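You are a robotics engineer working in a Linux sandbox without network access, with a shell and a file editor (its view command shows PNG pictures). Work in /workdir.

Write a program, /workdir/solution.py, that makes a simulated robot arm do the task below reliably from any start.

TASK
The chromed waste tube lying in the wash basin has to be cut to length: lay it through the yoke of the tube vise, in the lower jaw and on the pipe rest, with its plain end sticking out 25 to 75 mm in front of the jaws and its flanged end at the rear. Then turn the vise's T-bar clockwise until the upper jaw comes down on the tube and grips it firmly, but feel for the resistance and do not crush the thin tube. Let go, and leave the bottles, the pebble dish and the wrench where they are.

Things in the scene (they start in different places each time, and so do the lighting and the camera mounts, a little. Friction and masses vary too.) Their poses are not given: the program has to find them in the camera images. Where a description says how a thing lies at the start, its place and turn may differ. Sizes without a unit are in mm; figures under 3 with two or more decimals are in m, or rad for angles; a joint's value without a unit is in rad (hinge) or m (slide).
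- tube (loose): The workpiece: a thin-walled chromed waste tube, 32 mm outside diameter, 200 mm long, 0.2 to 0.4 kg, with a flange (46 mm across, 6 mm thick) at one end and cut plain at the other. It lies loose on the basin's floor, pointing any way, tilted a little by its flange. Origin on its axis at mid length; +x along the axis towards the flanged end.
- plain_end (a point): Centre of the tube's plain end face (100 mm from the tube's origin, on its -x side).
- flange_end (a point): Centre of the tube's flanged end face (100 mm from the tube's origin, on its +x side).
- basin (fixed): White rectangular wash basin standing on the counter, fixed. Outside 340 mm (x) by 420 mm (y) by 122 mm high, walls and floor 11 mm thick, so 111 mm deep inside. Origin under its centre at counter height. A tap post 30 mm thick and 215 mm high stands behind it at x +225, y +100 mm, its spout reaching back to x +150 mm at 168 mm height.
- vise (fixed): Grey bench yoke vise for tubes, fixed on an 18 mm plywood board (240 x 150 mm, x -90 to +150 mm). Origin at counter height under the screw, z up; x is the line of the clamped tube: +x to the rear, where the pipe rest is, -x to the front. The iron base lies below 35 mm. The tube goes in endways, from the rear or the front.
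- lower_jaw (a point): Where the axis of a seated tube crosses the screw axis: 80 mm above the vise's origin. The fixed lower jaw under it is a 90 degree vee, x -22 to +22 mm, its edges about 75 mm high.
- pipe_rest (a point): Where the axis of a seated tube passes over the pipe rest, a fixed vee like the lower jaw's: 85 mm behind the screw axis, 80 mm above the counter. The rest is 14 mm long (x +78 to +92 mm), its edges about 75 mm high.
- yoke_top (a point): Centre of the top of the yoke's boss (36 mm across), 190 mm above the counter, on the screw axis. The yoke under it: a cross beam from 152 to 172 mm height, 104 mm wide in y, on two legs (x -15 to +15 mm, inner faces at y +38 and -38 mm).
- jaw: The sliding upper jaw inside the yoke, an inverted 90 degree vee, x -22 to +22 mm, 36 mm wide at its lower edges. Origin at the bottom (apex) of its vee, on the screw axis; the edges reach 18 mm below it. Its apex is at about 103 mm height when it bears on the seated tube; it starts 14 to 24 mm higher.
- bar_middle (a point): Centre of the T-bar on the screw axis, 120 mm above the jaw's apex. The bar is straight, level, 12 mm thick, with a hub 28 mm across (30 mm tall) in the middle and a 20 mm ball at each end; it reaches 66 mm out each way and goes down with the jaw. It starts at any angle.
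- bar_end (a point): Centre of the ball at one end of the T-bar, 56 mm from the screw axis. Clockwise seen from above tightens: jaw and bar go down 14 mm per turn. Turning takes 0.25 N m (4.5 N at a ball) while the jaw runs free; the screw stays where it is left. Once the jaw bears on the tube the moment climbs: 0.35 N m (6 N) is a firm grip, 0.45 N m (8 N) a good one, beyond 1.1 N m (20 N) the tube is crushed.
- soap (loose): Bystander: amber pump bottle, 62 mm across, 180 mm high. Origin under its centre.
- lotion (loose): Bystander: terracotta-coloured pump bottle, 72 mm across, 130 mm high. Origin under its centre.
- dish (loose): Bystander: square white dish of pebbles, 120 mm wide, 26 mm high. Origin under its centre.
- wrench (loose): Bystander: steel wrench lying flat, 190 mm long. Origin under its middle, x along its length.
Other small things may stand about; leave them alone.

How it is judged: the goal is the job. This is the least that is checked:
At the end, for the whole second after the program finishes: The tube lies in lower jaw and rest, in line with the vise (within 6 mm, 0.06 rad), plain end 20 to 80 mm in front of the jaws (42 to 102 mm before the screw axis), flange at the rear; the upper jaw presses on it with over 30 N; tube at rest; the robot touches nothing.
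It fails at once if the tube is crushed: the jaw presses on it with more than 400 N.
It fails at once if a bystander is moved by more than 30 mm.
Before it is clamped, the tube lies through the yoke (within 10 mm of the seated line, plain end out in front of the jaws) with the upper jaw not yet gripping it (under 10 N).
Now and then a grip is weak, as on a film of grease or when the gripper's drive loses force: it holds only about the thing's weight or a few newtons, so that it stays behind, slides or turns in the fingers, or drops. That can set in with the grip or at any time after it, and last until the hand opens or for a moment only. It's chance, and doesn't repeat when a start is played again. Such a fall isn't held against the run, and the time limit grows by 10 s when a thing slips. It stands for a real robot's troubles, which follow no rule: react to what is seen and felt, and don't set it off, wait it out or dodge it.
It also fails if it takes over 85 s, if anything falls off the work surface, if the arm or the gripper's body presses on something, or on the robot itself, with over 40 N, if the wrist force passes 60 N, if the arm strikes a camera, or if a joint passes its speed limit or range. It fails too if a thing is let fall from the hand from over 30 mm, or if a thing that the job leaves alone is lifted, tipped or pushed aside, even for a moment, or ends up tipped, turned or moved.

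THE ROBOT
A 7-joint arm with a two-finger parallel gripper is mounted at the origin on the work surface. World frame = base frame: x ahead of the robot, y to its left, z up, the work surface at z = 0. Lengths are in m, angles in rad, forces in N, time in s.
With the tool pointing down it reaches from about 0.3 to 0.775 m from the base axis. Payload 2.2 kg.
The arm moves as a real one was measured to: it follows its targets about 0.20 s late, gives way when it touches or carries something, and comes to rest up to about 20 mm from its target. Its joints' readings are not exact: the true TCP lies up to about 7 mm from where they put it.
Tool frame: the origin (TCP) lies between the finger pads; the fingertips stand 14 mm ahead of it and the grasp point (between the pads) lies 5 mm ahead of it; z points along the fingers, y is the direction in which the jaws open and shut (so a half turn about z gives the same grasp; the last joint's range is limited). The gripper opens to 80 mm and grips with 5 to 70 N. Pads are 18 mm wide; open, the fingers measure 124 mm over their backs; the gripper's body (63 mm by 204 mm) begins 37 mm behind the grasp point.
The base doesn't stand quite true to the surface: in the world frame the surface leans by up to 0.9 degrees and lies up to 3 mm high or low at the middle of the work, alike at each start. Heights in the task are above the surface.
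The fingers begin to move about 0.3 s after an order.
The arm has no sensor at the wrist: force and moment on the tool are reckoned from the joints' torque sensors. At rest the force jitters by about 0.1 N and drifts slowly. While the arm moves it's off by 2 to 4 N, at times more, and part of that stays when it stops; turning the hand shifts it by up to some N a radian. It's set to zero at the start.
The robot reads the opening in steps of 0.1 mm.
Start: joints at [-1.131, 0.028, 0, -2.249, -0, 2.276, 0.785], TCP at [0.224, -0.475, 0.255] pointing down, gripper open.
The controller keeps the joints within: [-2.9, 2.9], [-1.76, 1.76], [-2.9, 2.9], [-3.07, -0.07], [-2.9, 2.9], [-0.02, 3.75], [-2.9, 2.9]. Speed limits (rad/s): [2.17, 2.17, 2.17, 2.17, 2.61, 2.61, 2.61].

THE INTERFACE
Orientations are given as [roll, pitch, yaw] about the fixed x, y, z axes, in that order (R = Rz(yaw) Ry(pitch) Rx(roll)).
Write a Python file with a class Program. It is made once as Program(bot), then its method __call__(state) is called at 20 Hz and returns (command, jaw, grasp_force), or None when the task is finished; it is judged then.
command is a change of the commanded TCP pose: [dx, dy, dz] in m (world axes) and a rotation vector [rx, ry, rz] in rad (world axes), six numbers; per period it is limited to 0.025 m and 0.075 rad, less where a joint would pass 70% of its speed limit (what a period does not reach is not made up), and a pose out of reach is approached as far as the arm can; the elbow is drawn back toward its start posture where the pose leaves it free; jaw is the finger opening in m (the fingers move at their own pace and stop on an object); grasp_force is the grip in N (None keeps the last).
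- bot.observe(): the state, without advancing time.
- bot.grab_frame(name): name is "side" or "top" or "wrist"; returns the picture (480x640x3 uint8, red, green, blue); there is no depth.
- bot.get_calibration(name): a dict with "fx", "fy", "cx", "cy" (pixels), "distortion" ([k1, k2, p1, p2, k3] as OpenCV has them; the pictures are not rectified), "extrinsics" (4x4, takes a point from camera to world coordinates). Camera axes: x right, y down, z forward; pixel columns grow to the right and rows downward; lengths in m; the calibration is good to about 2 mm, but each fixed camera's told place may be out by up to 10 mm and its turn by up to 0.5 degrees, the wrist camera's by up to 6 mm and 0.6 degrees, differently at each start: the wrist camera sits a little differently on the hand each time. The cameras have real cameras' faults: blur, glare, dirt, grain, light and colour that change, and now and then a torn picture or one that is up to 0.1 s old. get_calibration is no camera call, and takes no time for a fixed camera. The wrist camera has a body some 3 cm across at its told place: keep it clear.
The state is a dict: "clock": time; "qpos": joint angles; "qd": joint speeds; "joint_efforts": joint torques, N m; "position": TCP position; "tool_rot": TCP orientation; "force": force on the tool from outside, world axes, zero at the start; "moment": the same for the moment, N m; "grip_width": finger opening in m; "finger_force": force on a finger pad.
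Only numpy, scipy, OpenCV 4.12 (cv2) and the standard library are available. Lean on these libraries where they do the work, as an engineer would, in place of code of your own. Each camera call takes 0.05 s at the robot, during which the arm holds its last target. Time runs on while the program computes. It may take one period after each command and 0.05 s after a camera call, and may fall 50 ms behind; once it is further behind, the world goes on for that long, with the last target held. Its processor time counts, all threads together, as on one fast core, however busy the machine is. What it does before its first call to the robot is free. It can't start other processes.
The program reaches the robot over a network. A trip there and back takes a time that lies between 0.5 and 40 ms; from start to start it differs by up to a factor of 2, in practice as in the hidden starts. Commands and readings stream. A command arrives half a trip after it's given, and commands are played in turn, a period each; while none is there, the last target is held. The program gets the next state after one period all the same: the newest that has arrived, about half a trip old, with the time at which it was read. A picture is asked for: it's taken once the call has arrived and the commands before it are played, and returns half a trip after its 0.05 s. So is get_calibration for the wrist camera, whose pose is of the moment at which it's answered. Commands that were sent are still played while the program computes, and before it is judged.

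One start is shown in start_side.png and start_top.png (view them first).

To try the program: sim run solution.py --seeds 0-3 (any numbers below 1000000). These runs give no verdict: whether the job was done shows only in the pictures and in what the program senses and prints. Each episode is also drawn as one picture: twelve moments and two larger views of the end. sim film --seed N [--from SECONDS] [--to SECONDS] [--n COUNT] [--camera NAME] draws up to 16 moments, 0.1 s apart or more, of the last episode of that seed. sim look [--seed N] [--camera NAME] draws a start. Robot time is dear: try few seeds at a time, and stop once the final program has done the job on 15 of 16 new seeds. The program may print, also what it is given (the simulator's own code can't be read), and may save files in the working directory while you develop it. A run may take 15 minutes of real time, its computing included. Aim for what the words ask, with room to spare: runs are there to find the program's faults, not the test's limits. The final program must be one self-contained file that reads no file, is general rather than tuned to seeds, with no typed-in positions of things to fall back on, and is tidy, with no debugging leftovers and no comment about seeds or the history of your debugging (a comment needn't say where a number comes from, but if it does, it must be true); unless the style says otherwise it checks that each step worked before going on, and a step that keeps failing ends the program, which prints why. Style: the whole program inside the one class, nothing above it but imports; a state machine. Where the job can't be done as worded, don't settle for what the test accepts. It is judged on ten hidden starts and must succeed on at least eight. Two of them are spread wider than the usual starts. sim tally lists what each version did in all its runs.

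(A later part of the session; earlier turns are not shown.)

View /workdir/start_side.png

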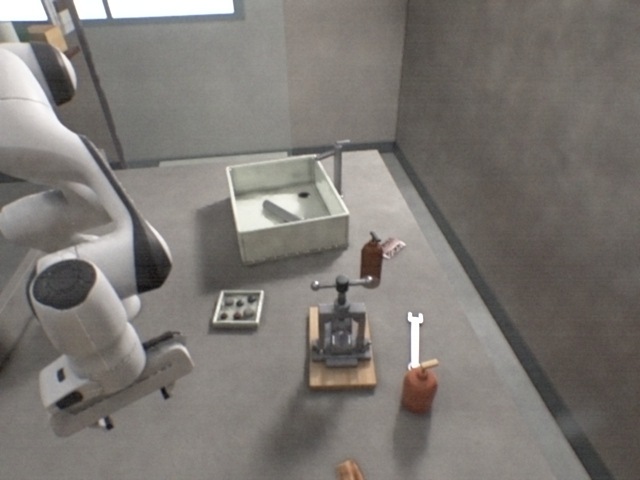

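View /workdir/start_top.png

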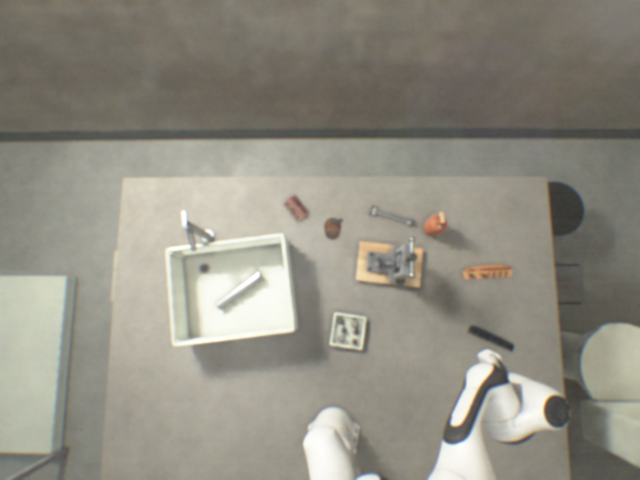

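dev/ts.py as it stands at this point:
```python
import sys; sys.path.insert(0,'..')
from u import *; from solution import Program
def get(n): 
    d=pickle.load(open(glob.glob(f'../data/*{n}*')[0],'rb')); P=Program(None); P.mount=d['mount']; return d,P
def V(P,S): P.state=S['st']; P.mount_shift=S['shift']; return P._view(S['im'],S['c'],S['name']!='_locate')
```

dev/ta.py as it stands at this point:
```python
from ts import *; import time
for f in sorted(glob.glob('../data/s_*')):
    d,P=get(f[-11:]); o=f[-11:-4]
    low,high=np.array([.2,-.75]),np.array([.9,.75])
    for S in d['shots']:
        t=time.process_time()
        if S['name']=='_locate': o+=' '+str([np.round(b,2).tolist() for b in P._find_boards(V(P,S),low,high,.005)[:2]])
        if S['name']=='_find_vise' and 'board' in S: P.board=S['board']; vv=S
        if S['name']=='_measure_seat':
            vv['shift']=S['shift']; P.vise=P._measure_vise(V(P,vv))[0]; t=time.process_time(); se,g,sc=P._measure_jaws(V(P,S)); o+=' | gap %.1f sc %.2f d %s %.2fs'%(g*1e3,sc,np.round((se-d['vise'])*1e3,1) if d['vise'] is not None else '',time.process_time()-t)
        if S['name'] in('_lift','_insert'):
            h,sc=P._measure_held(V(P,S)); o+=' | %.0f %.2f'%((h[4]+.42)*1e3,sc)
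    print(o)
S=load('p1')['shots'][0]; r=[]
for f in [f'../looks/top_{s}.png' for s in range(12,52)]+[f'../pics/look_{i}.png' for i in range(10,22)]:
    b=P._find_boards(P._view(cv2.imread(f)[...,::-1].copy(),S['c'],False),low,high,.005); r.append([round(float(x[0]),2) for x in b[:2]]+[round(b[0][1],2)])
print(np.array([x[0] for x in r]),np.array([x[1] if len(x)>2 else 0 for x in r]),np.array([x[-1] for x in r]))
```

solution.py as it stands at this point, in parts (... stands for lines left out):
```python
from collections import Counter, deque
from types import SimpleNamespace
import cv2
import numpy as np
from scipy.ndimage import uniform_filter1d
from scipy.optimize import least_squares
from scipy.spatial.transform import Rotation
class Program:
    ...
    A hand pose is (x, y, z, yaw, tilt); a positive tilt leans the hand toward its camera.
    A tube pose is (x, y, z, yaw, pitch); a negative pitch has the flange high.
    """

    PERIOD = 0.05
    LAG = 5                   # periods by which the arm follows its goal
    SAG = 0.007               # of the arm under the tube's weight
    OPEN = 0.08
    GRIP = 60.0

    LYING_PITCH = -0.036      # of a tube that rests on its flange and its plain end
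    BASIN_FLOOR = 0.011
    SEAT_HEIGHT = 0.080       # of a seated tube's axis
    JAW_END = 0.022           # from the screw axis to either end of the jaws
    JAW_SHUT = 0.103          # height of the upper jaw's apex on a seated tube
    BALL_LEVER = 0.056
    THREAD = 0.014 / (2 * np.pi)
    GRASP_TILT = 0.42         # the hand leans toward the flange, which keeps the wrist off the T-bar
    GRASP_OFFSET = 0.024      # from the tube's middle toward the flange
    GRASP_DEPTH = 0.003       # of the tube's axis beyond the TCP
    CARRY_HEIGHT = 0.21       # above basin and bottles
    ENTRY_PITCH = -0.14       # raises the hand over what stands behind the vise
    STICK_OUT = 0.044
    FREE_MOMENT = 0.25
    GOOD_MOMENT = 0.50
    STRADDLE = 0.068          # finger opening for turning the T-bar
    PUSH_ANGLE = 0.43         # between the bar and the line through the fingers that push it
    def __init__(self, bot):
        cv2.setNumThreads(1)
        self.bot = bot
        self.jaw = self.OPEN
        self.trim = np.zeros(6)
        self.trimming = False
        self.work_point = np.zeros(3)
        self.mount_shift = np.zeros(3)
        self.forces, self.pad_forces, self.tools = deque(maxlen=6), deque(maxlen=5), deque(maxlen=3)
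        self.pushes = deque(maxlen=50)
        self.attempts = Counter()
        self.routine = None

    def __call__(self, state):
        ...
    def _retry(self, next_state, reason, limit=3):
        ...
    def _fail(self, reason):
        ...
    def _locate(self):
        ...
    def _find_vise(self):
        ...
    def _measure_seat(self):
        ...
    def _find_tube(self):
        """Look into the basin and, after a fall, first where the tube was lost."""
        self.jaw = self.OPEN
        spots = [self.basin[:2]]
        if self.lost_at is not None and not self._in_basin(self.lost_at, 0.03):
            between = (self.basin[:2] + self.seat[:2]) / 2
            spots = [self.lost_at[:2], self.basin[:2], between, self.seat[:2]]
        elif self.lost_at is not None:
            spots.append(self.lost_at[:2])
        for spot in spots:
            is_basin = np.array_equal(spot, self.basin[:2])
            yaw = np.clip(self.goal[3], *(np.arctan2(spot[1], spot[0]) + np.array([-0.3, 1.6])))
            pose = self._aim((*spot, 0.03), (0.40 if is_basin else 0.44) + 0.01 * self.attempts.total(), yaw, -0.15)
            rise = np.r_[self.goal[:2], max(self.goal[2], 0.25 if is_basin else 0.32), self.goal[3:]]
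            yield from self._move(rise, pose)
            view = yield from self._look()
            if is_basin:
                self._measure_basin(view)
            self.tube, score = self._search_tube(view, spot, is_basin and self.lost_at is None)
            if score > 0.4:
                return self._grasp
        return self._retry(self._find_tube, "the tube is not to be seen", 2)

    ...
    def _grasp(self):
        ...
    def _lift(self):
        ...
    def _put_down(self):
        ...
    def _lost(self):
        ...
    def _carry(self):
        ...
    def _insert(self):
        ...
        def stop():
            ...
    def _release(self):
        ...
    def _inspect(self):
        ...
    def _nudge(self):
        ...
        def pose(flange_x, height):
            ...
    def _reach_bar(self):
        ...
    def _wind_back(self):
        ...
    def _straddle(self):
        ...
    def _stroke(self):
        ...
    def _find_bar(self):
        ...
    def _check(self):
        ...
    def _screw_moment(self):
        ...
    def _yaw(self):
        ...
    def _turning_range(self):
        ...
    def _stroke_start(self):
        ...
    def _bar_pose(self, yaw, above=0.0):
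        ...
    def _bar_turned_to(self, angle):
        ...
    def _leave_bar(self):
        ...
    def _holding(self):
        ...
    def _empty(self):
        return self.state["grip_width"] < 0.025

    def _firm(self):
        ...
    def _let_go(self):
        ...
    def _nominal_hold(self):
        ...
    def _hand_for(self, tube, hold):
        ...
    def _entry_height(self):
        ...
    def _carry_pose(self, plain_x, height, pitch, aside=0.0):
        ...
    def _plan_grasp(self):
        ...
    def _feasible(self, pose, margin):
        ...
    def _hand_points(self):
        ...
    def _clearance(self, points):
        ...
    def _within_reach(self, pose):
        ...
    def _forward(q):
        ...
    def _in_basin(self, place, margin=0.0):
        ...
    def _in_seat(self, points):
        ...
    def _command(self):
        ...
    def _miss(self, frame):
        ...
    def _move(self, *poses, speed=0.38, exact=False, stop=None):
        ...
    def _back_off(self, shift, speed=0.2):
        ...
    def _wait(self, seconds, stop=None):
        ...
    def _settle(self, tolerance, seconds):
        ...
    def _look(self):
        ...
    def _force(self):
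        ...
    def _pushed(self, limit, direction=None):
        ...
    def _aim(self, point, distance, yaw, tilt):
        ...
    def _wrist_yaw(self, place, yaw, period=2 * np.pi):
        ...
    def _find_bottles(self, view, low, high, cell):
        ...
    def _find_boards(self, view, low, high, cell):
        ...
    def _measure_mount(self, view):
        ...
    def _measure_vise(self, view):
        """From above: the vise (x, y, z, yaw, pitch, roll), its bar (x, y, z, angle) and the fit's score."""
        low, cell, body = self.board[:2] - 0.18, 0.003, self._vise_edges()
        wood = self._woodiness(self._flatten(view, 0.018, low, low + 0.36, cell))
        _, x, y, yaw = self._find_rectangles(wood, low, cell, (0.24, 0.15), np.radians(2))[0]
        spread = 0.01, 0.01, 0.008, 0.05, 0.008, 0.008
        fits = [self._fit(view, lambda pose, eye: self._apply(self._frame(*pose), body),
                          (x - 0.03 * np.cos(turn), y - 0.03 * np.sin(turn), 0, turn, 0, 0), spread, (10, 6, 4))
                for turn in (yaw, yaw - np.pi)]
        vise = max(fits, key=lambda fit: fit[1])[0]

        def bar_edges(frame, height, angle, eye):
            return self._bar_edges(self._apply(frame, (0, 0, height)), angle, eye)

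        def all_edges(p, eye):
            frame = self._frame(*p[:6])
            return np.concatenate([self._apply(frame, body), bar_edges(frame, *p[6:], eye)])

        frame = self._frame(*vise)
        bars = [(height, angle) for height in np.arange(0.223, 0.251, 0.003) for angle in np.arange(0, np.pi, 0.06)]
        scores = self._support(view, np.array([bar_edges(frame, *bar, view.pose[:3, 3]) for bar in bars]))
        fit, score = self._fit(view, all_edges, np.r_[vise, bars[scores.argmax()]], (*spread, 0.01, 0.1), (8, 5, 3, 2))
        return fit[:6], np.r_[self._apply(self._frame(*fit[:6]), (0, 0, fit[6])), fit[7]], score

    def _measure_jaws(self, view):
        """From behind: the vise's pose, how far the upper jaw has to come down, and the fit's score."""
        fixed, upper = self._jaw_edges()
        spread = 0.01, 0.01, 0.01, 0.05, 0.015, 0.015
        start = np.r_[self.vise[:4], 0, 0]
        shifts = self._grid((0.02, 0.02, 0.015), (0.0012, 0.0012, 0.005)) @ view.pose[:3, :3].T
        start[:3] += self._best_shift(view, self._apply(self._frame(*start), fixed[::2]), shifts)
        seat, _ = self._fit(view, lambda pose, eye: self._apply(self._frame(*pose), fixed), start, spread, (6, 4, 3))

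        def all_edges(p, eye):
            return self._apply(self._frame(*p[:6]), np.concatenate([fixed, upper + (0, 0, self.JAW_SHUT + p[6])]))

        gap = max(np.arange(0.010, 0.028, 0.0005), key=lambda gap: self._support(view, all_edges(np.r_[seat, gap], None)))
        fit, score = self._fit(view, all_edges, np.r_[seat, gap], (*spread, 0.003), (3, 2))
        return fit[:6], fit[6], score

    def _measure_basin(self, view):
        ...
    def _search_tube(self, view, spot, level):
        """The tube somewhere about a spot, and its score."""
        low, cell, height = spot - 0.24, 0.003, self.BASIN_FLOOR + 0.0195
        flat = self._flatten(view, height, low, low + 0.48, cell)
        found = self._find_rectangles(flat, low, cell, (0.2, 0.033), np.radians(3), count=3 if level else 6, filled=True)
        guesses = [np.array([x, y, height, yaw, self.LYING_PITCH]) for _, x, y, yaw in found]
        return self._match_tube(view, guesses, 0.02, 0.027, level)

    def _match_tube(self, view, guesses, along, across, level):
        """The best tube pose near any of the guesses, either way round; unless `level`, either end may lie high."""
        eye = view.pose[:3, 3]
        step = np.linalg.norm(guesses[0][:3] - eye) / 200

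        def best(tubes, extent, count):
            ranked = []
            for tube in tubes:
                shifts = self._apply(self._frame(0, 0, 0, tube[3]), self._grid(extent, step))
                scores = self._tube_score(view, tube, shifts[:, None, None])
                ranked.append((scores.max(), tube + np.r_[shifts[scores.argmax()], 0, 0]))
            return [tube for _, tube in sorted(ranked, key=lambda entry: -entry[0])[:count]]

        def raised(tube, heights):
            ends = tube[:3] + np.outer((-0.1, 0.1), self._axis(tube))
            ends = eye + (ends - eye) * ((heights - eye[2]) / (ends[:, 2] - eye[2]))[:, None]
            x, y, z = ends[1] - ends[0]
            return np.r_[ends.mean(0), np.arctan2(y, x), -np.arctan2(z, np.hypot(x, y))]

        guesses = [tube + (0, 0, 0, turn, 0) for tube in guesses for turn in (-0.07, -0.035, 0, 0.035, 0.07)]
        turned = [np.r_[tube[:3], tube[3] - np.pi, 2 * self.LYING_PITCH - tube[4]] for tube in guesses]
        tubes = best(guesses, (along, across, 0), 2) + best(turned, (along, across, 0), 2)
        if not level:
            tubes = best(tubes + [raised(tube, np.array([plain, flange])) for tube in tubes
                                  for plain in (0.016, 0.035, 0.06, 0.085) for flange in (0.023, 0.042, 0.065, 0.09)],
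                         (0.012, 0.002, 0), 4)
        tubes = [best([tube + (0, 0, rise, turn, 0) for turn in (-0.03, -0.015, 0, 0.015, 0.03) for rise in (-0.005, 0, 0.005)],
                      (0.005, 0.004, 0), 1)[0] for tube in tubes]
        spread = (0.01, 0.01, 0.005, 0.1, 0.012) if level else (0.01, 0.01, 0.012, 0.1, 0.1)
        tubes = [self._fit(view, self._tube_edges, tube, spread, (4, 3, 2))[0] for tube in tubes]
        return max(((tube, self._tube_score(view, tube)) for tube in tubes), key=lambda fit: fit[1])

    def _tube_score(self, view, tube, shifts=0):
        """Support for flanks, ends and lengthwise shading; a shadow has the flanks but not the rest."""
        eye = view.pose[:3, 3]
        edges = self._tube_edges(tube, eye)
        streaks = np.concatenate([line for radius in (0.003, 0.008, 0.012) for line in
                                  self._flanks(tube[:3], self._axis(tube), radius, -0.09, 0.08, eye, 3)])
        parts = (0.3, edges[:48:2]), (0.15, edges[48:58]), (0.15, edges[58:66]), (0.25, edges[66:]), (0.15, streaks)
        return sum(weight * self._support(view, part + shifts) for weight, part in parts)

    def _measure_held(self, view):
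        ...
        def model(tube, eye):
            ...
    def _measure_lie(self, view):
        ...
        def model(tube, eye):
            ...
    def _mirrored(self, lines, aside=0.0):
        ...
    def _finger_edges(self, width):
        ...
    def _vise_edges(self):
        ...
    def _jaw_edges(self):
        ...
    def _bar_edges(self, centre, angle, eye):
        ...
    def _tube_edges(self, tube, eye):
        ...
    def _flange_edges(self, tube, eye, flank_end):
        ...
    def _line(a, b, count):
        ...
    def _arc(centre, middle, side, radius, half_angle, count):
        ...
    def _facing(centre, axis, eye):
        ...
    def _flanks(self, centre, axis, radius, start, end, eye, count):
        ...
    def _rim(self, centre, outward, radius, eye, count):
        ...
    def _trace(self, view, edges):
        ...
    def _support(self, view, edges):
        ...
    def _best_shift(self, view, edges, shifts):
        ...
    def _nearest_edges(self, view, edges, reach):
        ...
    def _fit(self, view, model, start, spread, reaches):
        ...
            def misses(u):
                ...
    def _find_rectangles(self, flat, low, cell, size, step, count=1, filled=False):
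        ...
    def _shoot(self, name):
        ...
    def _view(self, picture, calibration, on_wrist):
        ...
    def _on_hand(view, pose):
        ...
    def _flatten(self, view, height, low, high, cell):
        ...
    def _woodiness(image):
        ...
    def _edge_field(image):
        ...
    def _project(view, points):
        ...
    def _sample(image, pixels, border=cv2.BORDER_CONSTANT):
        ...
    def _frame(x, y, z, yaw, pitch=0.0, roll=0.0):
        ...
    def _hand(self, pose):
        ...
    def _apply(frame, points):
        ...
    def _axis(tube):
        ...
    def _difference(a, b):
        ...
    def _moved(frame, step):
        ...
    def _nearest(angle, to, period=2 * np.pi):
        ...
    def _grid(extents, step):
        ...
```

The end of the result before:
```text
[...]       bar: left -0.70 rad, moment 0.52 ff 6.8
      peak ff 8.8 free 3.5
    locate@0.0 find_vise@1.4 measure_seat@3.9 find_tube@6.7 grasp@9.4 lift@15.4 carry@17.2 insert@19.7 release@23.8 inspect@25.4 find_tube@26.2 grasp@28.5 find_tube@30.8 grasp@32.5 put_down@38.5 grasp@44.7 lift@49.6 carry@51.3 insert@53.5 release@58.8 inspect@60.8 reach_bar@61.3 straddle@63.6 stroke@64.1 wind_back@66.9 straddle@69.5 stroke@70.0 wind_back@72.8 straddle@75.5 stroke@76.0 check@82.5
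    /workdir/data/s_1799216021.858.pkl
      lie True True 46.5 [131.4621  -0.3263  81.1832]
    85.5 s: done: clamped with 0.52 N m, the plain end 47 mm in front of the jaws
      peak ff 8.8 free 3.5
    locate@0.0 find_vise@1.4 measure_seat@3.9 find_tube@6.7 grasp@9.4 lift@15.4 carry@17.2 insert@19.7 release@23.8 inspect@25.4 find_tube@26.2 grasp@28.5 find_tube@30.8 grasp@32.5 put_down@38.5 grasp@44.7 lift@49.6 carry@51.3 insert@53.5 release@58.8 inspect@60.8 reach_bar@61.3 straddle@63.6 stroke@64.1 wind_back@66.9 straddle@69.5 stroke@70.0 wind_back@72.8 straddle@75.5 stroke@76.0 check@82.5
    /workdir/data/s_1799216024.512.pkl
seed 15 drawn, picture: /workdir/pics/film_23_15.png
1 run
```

```bash
cd /workdir/dev; python3 - <<'E'
from ts import *
ims=[]
for n,a,b in (('014.490',5,8),('021.884',6,10),('021.858',6,11)):
    d,P=get(n); print([s['name'] for s in d['shots']])
    for i in range(a,b):
        S=d['shots'][i]; v=V(P,S); im=np.clip(v.image,0,255).astype(np.uint8)
        if S['name']=='_find_tube': im=draw(P,v,P._tube_edges(d['shots'][i+1]['tube'],v.pose[:3,3]),sc=1)
        ims.append(im)
mont(ims,4,sc=.75)
E
cd ..; sim film --seed 14 --from 30 --to 43 --n 12
```

View /workdir/m.png

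```text
['_locate', '_find_vise', '_measure_seat', '_find_tube', '_grasp', '_lift', '_insert', '_find_tube', '_grasp', '_grasp', '_lift', '_insert', '_inspect', '_check']
['_locate', '_find_vise', '_measure_seat', '_find_tube', '_grasp', '_grasp', '_lift', '_insert', '_find_tube', '_grasp', '_find_tube', '_grasp', '_find_tube', '_grasp', '_find_tube', '_grasp']
['_locate', '_find_vise', '_measure_seat', '_find_tube', '_grasp', '_lift', '_insert', '_inspect', '_find_tube', '_grasp', '_find_tube', '_grasp', '_grasp', '_lift', '_insert', '_inspect']
picture: /workdir/pics/part_0_14.png
```

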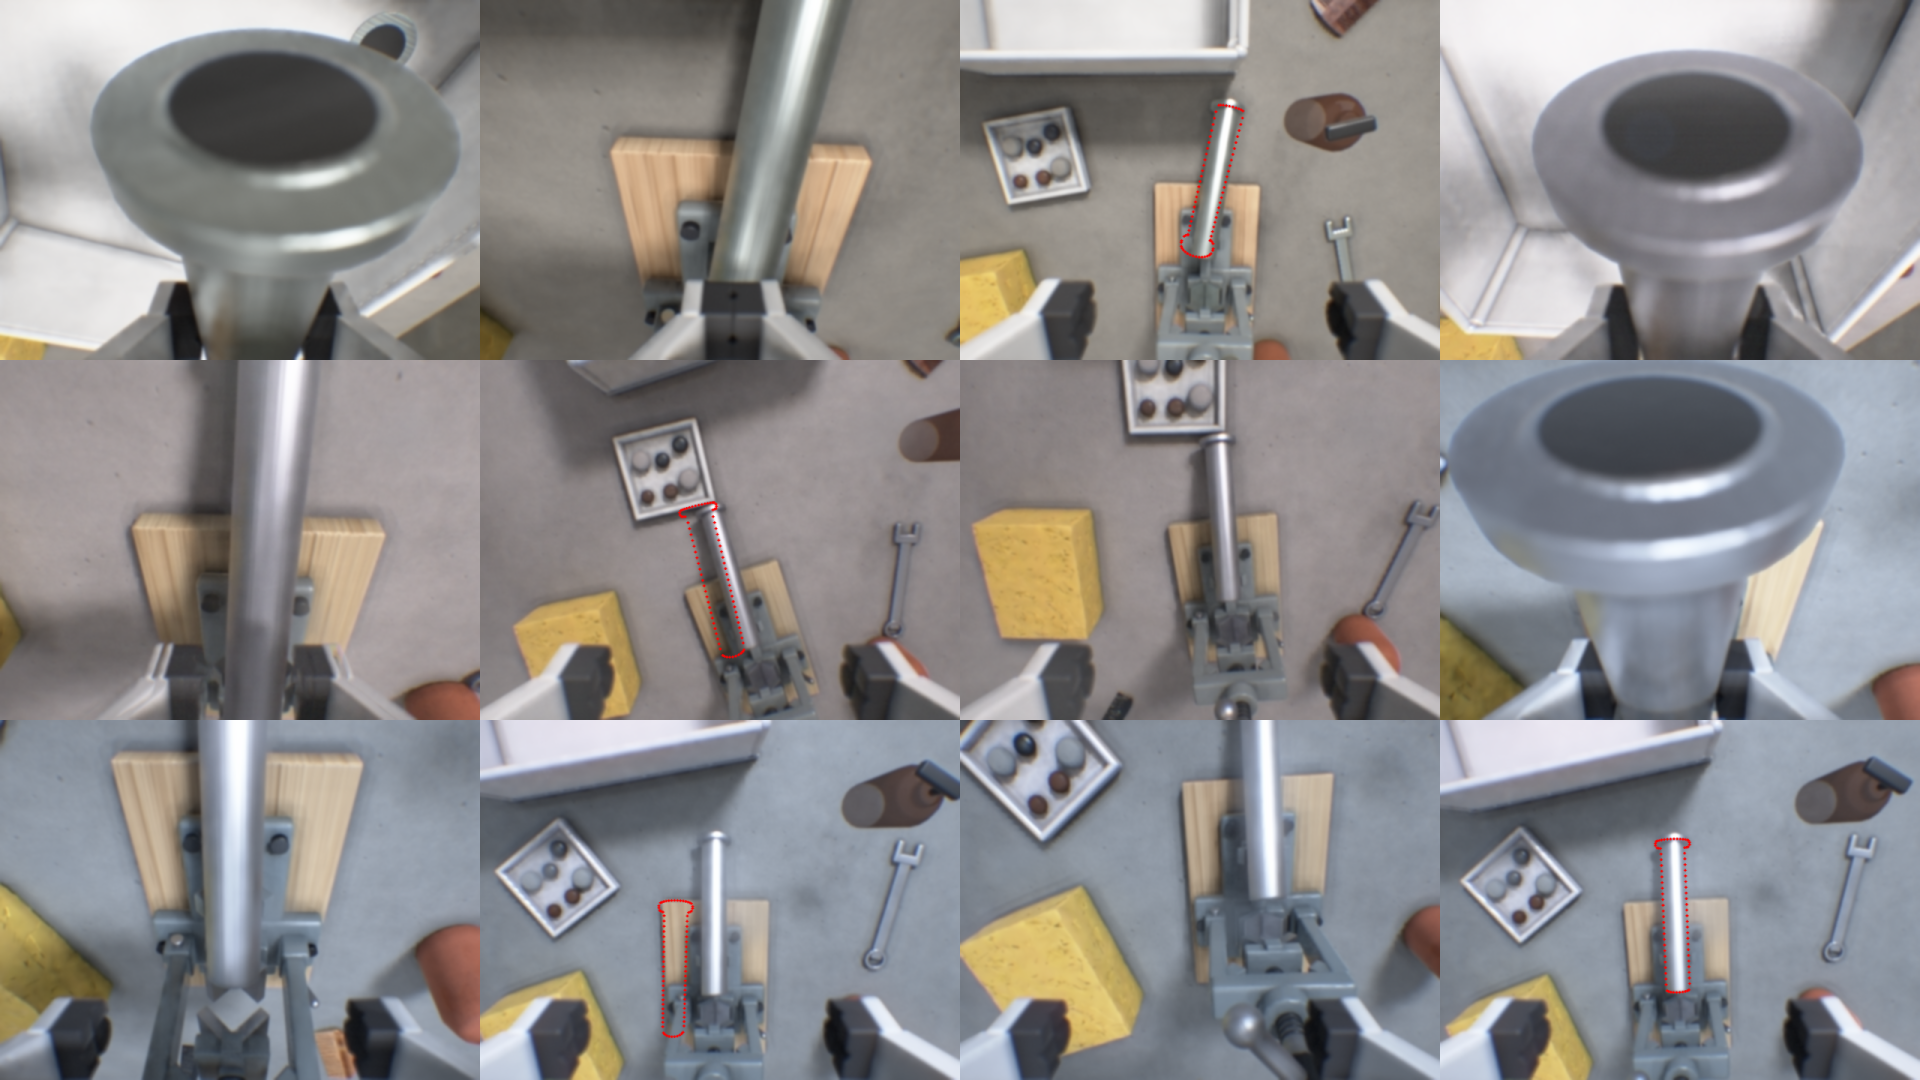

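```bash
cd /workdir; python3 - <<'E'
s=open('solution.py').read()
def rep(a,b):
    global s
    assert s.count(a)==1,(s.count(a),a); s=s.replace(a,b)
rep("""            tubes = best(tubes + [raised(tube, np.array([plain, flange])) for tube in tubes
                                  for plain in (0.016, 0.035, 0.06, 0.085) for flange in (0.023, 0.042, 0.065, 0.09)],
                         (0.012, 0.002, 0), 4)
""","""            heights = [(plain, 0.025) for plain in (0.018, 0.04, 0.06, 0.08, 0.1, 0.12)]
            heights += [(0.02, flange) for flange in (0.045, 0.07, 0.095)] + [(0.04, 0.045), (0.09, 0.045)]
            tubes = best([raised(tube, np.array(ends)) for tube in tubes for ends in heights], (0.018, 0.012, 0), 5)
""")
rep("""            x, y, z = ends[1] - ends[0]
""","""            x, y, z = ends[1] - ends[0]
""")
rep("unless `level`, either end may lie high","unless `level`, one end may lie high")
rep("""        return self.state["grip_width"] < 0.025""","""        return self.state["grip_width"] < 0.025 or max(self.pad_forces) < 0.2""")
rep("""        self.jaw = self.OPEN
        yield from self._move(np.r_[self.behind[:2], self.goal[2], self.behind[3], 0.2], self.behind)""","""        self.jaw = self.OPEN
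        if self.state["clock"] > self.LAST_LOOK_BY:
            print(f"{self.state['clock']:.1f} s: done: clamped with {self.moment:.2f} N m, no time for a last look")
            return None
        yield from self._move(np.r_[self.behind[:2], self.goal[2], self.behind[3], 0.2], self.behind)""")
rep("    OPEN = 0.08\n","    LAST_LOOK_BY = 78.0\n    OPEN = 0.08\n")
rep("""        vise = max(fits, key=lambda fit: fit[1])[0]
""","""        vise = max(fits, key=lambda fit: fit[1])[0]
        shifts = self._grid((0.004, 0.004, 0.012), (0.0007, 0.0007, 0.002))
        vise[:3] += self._best_shift(view, self._apply(self._frame(*vise), body), shifts)
""")
open('solution.py','w').write(s)
E
cd dev; cat > tb.py <<'E'
from ts import *; import time
ims=[]
for n,idx in (('014.490',[7]),('021.884',[8,10,12]),('021.858',[8,10])):
    d,P=get(n)
    for i in idx:
        S=d['shots'][i]; v=V(P,S); t0=time.process_time(); c=v.pose[:3,3]+v.pose[:3,2]*.44
        t,sc=P._search_tube(v,c[:2],False); ims.append(draw(P,v,P._tube_edges(t,v.pose[:3,3]),sc=1)); t1=time.process_time()
        v=V(P,d['shots'][i+1]); t2,sc2=P._match_tube(v,[t],.014,.014,False); ims.append(draw(P,v,P._tube_edges(t2,v.pose[:3,3]),sc=1)); print(n,t,sc,t2,sc2,t1-t0,time.process_time()-t1)
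mont(ims,4,sc=.75)
ims=[]
for n in ('021.858','008.626','771.229'):
    d,P=get(n); S=d['shots'][1]; S['shift']=d['shots'][2]['shift']; P.board=S['board']; v=V(P,S); r=P._measure_vise(v); print(r); P.vise=r[0]
    v=V(P,d['shots'][2]); se,g,sc=P._measure_jaws(v); print(se,g,sc); f,u=P._jaw_edges(); ims.append(draw(P,v,P._apply(P._frame(*se),np.r_[f,u+(0,0,.103+g)]),sc=2)[:,320:960])
mont(ims,3,'m2.png')
E
python3 tb.py
```

View /workdir/m.png

View /workdir/m2.png

```text
014.490 [ 0.5369 -0.1881  0.0221  1.3384 -0.0376] 0.4646535077174405 [ 0.5398 -0.1874  0.021   1.3394 -0.0167] 0.43994700753796123 0.6002539330000001 0.21607469599999996
021.884 [ 0.4758 -0.1508  0.0734  1.649   0.3027] 0.5738585134107141 [ 0.4777 -0.1518  0.0745  1.6579  0.2487] 0.5454974311900237 0.5826109400000001 0.2551373149999998
021.884 [ 0.4772 -0.1497  0.0712  1.652   0.3098] 0.5957933076270692 [ 0.4782 -0.1494  0.0751  1.6596  0.1888] 0.5594428438527619 0.5661615759999998 0.2481913010000003
021.884 [ 0.4772 -0.1488  0.0756  1.6445  0.2556] 0.6015137194139886 [ 0.4758 -0.1505  0.0697  1.7036  0.22  ] 0.552000338517909 0.5653606149999999 0.26275000199999976
021.858 [ 0.4492 -0.2028  0.0229  1.2264 -0.0435] 0.4770346130213345 [ 0.4528 -0.2013  0.0198  1.2481 -0.033 ] 0.38373903687569677 0.6390146410000002 0.3220157169999993
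021.858 [ 0.5346 -0.1231  0.0673  1.2977  0.5262] 0.5443331579018011 [ 0.5353 -0.1243  0.0576  1.2922  0.4071] 0.5192041219124707 0.6899803929999999 0.2977529280000004
(array([ 0.4933, -0.2673, -0.0066,  1.293 ,  0.0041,  0.0059]), array([ 0.495 , -0.2668,  0.2369,  1.922 ]), 0.6715950513894903)
[ 0.5002 -0.2559  0.001   1.3051  0.0038 -0.0104] 0.017389027360088502 0.6568989871256674
(array([ 0.4923, -0.2766, -0.0073,  1.3692, -0.0062, -0.0001]), array([ 0.492 , -0.2781,  0.2365,  0.9047]), 0.6568830051628473)
[ 0.4991 -0.2689 -0.0013  1.3757  0.0104 -0.0157] 0.02361770581998534 0.6606551195595906
(array([ 0.5558, -0.2276, -0.0083,  1.7267, -0.0037, -0.0028]), array([ 0.5553, -0.2286,  0.2323,  0.1418]), 0.6948130420597894)
[ 0.5611 -0.2156  0.0002  1.7452  0.0187 -0.0251] 0.021050019310130355 0.676220920987367
```

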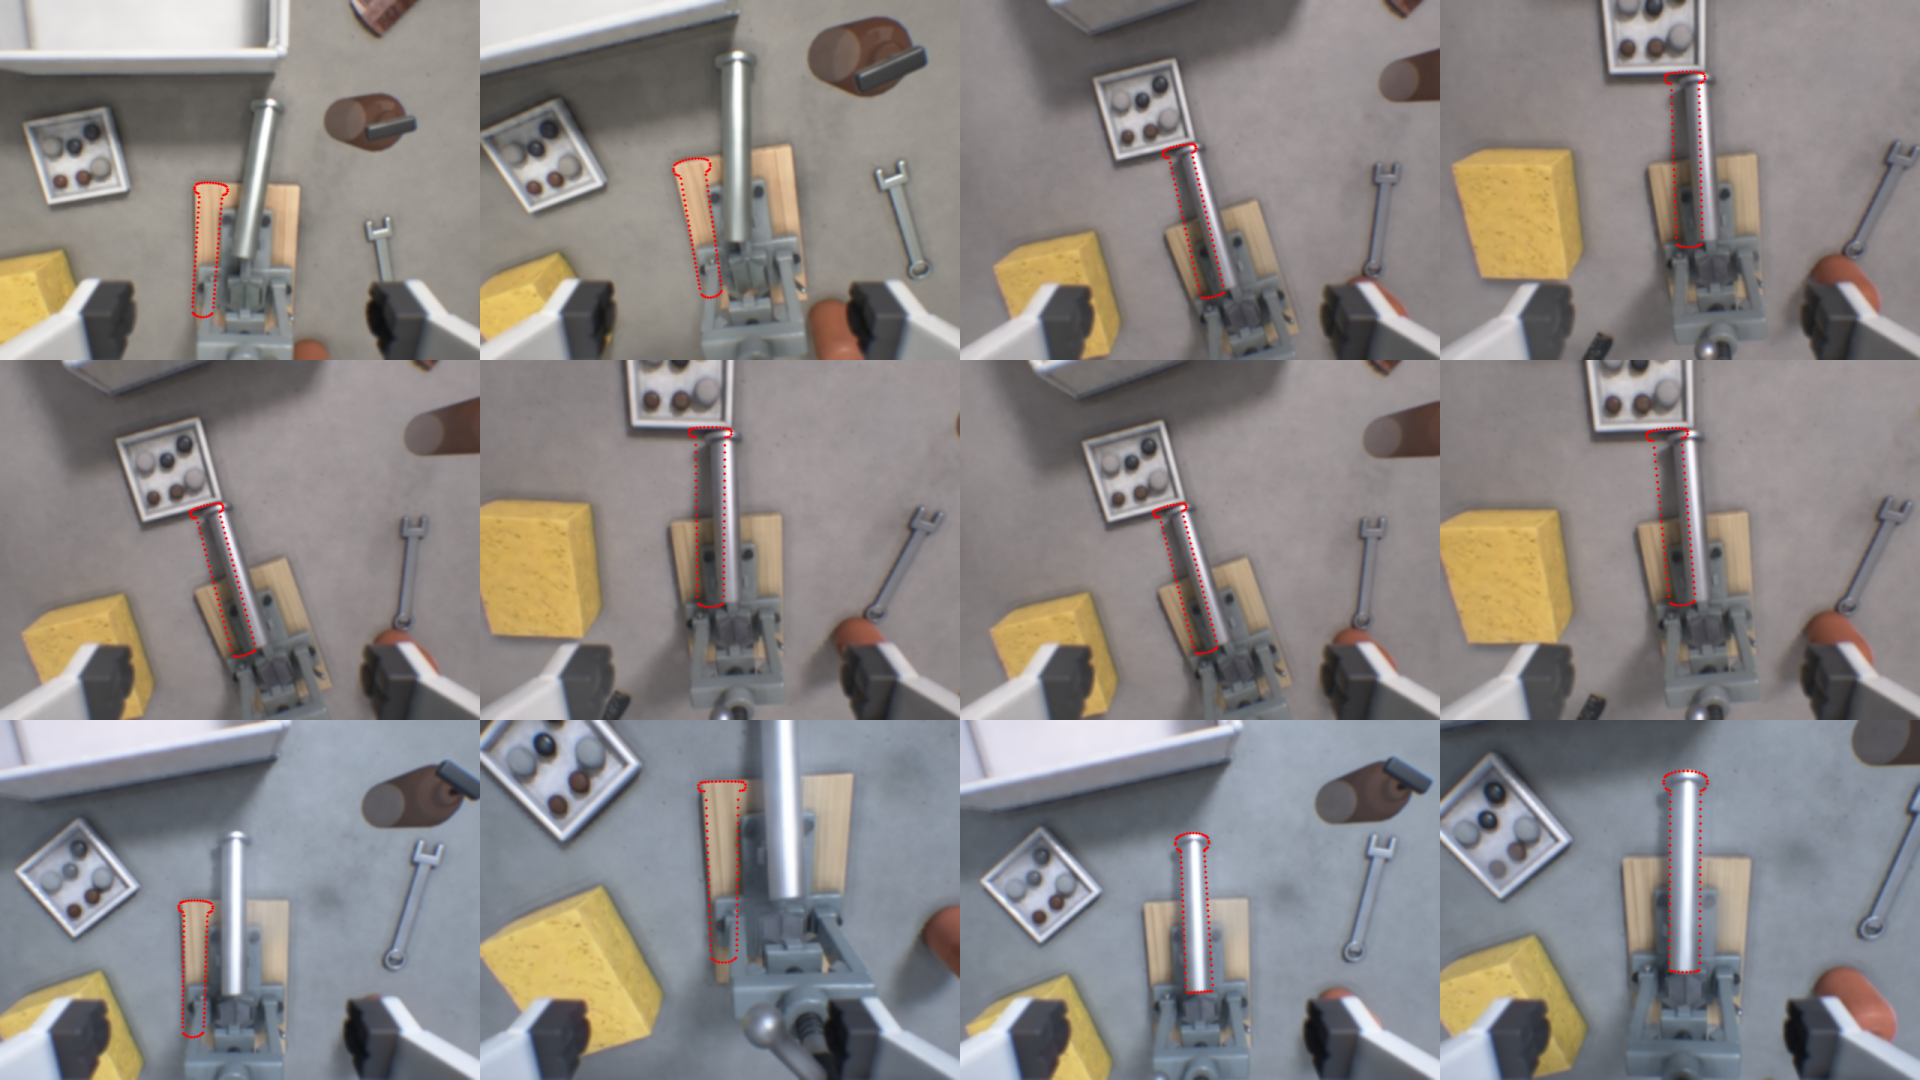

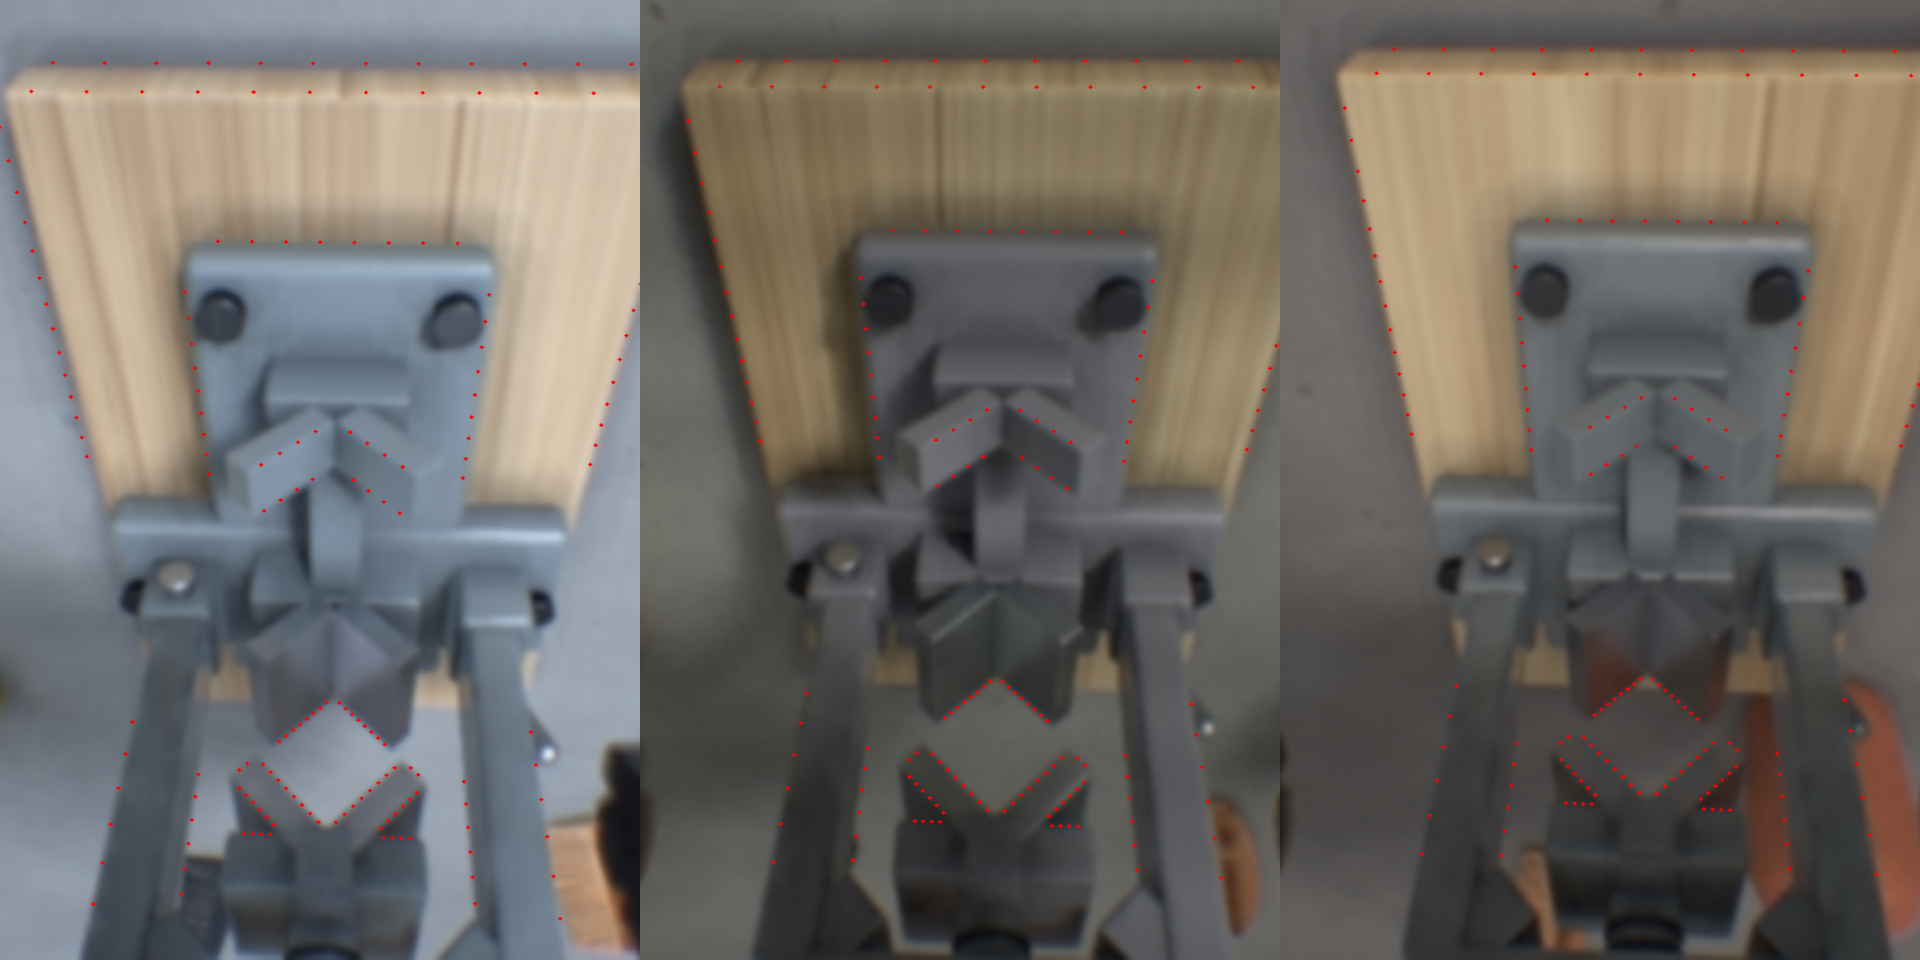

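```bash
cd /workdir; python3 - <<'E'
s=open('solution.py').read()
def rep(a,b):
    global s
    assert s.count(a)==1,(s.count(a),a); s=s.replace(a,b)
rep("""        start[:3] += self._best_shift(view, self._apply(self._frame(*start), fixed[::2]), shifts)
        seat, _ = self._fit(view, lambda pose, eye: self._apply(self._frame(*pose), fixed), start, spread, (6, 4, 3))
""","""        start[:3] += self._best_shift(view, self._apply(self._frame(*start), fixed[::2]), shifts)
        sight = view.pose[:3, 2]
        fits = [self._fit(view, lambda pose, eye: self._apply(self._frame(*pose), fixed),
                          start + np.r_[depth * sight, 0, 0, 0], spread, (8, 5, 3)) for depth in (-0.005, 0, 0.005)]
        seat = max(fits, key=lambda fit: fit[1])[0]
""")
rep("""        return self._match_tube(view, guesses, 0.02, 0.027, level)""","""        if not level:
            # Let fall behind the vise, it comes to lean in the pipe rest with its flange on the counter.
            for x, pitch in ((0.13, 0.42), (0.145, 0.38), (0.16, 0.34), (0.175, 0.31)):
                place = self._apply(self.seat_frame, (x, 0, 0.022 + 0.1 * np.sin(pitch)))
                guesses.append(np.r_[place, self.seat[3], pitch])
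        return self._match_tube(view, guesses, 0.02, 0.027, level)""")
rep("""            tubes = best([raised(tube, np.array(ends)) for tube in tubes for ends in heights], (0.018, 0.012, 0), 5)""",
"""            tubes += best([raised(tube, np.array(ends)) for tube in tubes for ends in heights], (0.018, 0.012, 0), 3)""")
rep("""        eye = view.pose[:3, 3]
        step = np.linalg.norm(guesses[0][:3] - eye) / 200
""","""        eye = view.pose[:3, 3]
        step = np.linalg.norm(guesses[0][:3] - eye) / 200
        if not level:
            # The board's grain would pass for the streaks on the chrome.
            wood = self._woodiness(view.image)
            view.field[cv2.erode((wood > np.median(wood) + 20).astype(np.uint8), np.ones((5, 5))) > 0] = 0
""")
open('solution.py','w').write(s)
E
cd dev; sed -i "s/    d,P=get(n)$/    d,P=get(n); P.seat=d['vise']; P.seat_frame=P._frame(*P.seat)/" tb.py; python3 tb.py; python3 ta.py | grep gap | sed 's/\[\[.*\]\]//' | cut -c1-80
```

View /workdir/m.png

```text
014.490 [ 0.6293 -0.0841  0.0542  1.3295  0.3191] 0.4614998415002941 [ 0.625  -0.0812  0.0544  1.2546  0.3236] 0.5863685420233644 0.8133952950000001 0.3160277439999999
021.884 [ 0.4955 -0.1547  0.0531  1.7057  0.3379] 0.586638499763049 [ 0.498  -0.1543  0.0543  1.7097  0.3433] 0.6329597900731093 0.719437053 0.27694808299999973
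021.884 [ 0.4958 -0.1534  0.0539  1.7116  0.3636] 0.5997802608293072 [ 0.498  -0.1531  0.0545  1.7099  0.3564] 0.6308638868961752 0.7317981430000002 0.3010323210000001
021.884 [ 0.4959 -0.1538  0.0543  1.7107  0.3649] 0.5934346483121347 [ 0.4981 -0.1533  0.0543  1.7103  0.3547] 0.6403834161736736 0.7275003789999994 0.29847514000000075
021.858 [ 0.5332 -0.1265  0.0597  1.2915  0.4166] 0.539600032662914 [ 0.5343 -0.1457  0.0128  1.3394 -0.0258] 0.4307321208160989 0.8421398770000001 0.4066545829999999
021.858 [ 0.5333 -0.1263  0.0605  1.2917  0.4249] 0.5470022688948866 [ 0.5353 -0.1243  0.0576  1.2921  0.4061] 0.5129232615770168 0.8202042909999996 0.32486163
(array([ 0.4933, -0.2673, -0.0066,  1.293 ,  0.0041,  0.0059]), array([ 0.495 , -0.2668,  0.2369,  1.922 ]), 0.6715950513894903)
[ 0.5003 -0.2589 -0.0005  1.303   0.0196 -0.019 ] 0.018800892828561493 0.6717411898850774
(array([ 0.4923, -0.2766, -0.0073,  1.3692, -0.0062, -0.0001]), array([ 0.492 , -0.2781,  0.2365,  0.9047]), 0.6568830051628473)
[ 0.4991 -0.2685 -0.0011  1.3748  0.0117 -0.0149] 0.023660519547538124 0.6681175717905186
(array([ 0.5558, -0.2276, -0.0083,  1.7267, -0.0037, -0.0028]), array([ 0.5553, -0.2286,  0.2323,  0.1418]), 0.6948130420597894)
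[ 0.5611 -0.2155  0.0002  1.7454  0.019  -0.0252] 0.021074639211259818 0.6786789298081171
167.648  | gap 20.0 sc 0.66 d [ 0.3 -0.   0.1  2.7  2.4 -4. ] 0.40s | -34 0.84 |
168.009  | gap 19.7 sc 0.69 d [ 0.3 -0.5 -0.2  0.9  5.  -4.9] 0.32s | -31 0.83 |
168.307  | gap 24.4 sc 0.68 d [ 0.1 -0.1  0.1  1.4  2.1 -2.2] 0.35s | -32 0.79 |
180.417  | gap 19.9 sc 0.64 d [ 0.3 -0.1  0.1  3.2  1.5 -4.1] 0.38s | -36 0.68 |
345.676  | gap 24.2 sc 0.68 d [ 0.2 -0.2  0.1  2.2  4.7 -2.9] 0.33s | -2 0.29 | 
367.589  | gap 21.8 sc 0.71 d [ 0.4 -0.5  0.1  4.3  4.7 -5.2] 0.39s | -29 0.78 |
490.351  | gap 21.9 sc 0.70 d [ 0.5 -0.1  0.4  4.8  4.3 -5.7] 0.36s | -28 0.78 |
491.177  | gap 24.4 sc 0.70 d [ 0.2 -0.1  0.1  1.9  2.4 -2.9] 0.44s | -32 0.84 |
623.113  | gap 18.8 sc 0.70 d [ 0.5  0.4  0.5  3.2  7.3 -3.2] 0.33s | -39 0.79 |
631.052  | gap 17.8 sc 0.63 d [ 0.5 -0.3 -0.2  5.3 -0.1 -8.7] 0.45s | -29 0.88 |
632.512  | gap 22.6 sc 0.69 d [ 0.6 -0.   0.1  5.1  3.2 -8.5] 0.35s | -29 0.77 |
698.605  | gap 23.5 sc 0.69 d [ 0.5 -0.4  0.3  5.2  6.  -5.5] 0.33s | -94 0.75 |
771.229  | gap 21.1 sc 0.68 d [  0.6  -0.    0.4   6.6   7.3 -11.5] 0.41s | -25 
008.626  | gap 23.7 sc 0.67 d [-0.1  0.4  0.3 -1.3  1.9  1.3] 0.33s | -190 0.12 
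014.490  | gap 23.6 sc 0.71 d [-0.  -0.3 -0.2  0.1 -2.1 -0.2] 0.44s | -38 0.82 |
021.858  | gap 18.8 sc 0.67 d [ 0.1 -3.  -1.5 -2.1 15.8 -8.5] 0.43s | -33 0.76 |
021.884  | gap 18.0 sc 0.71 d [ 0.  -0.  -0.   0.2 -0.3 -0.3] 0.35s | -23 0.74 |
024.512  | gap 18.8 sc 0.67 d [ 0.1 -3.  -1.5 -2.1 15.8 -8.5] 0.48s | -33 0.76 |
```

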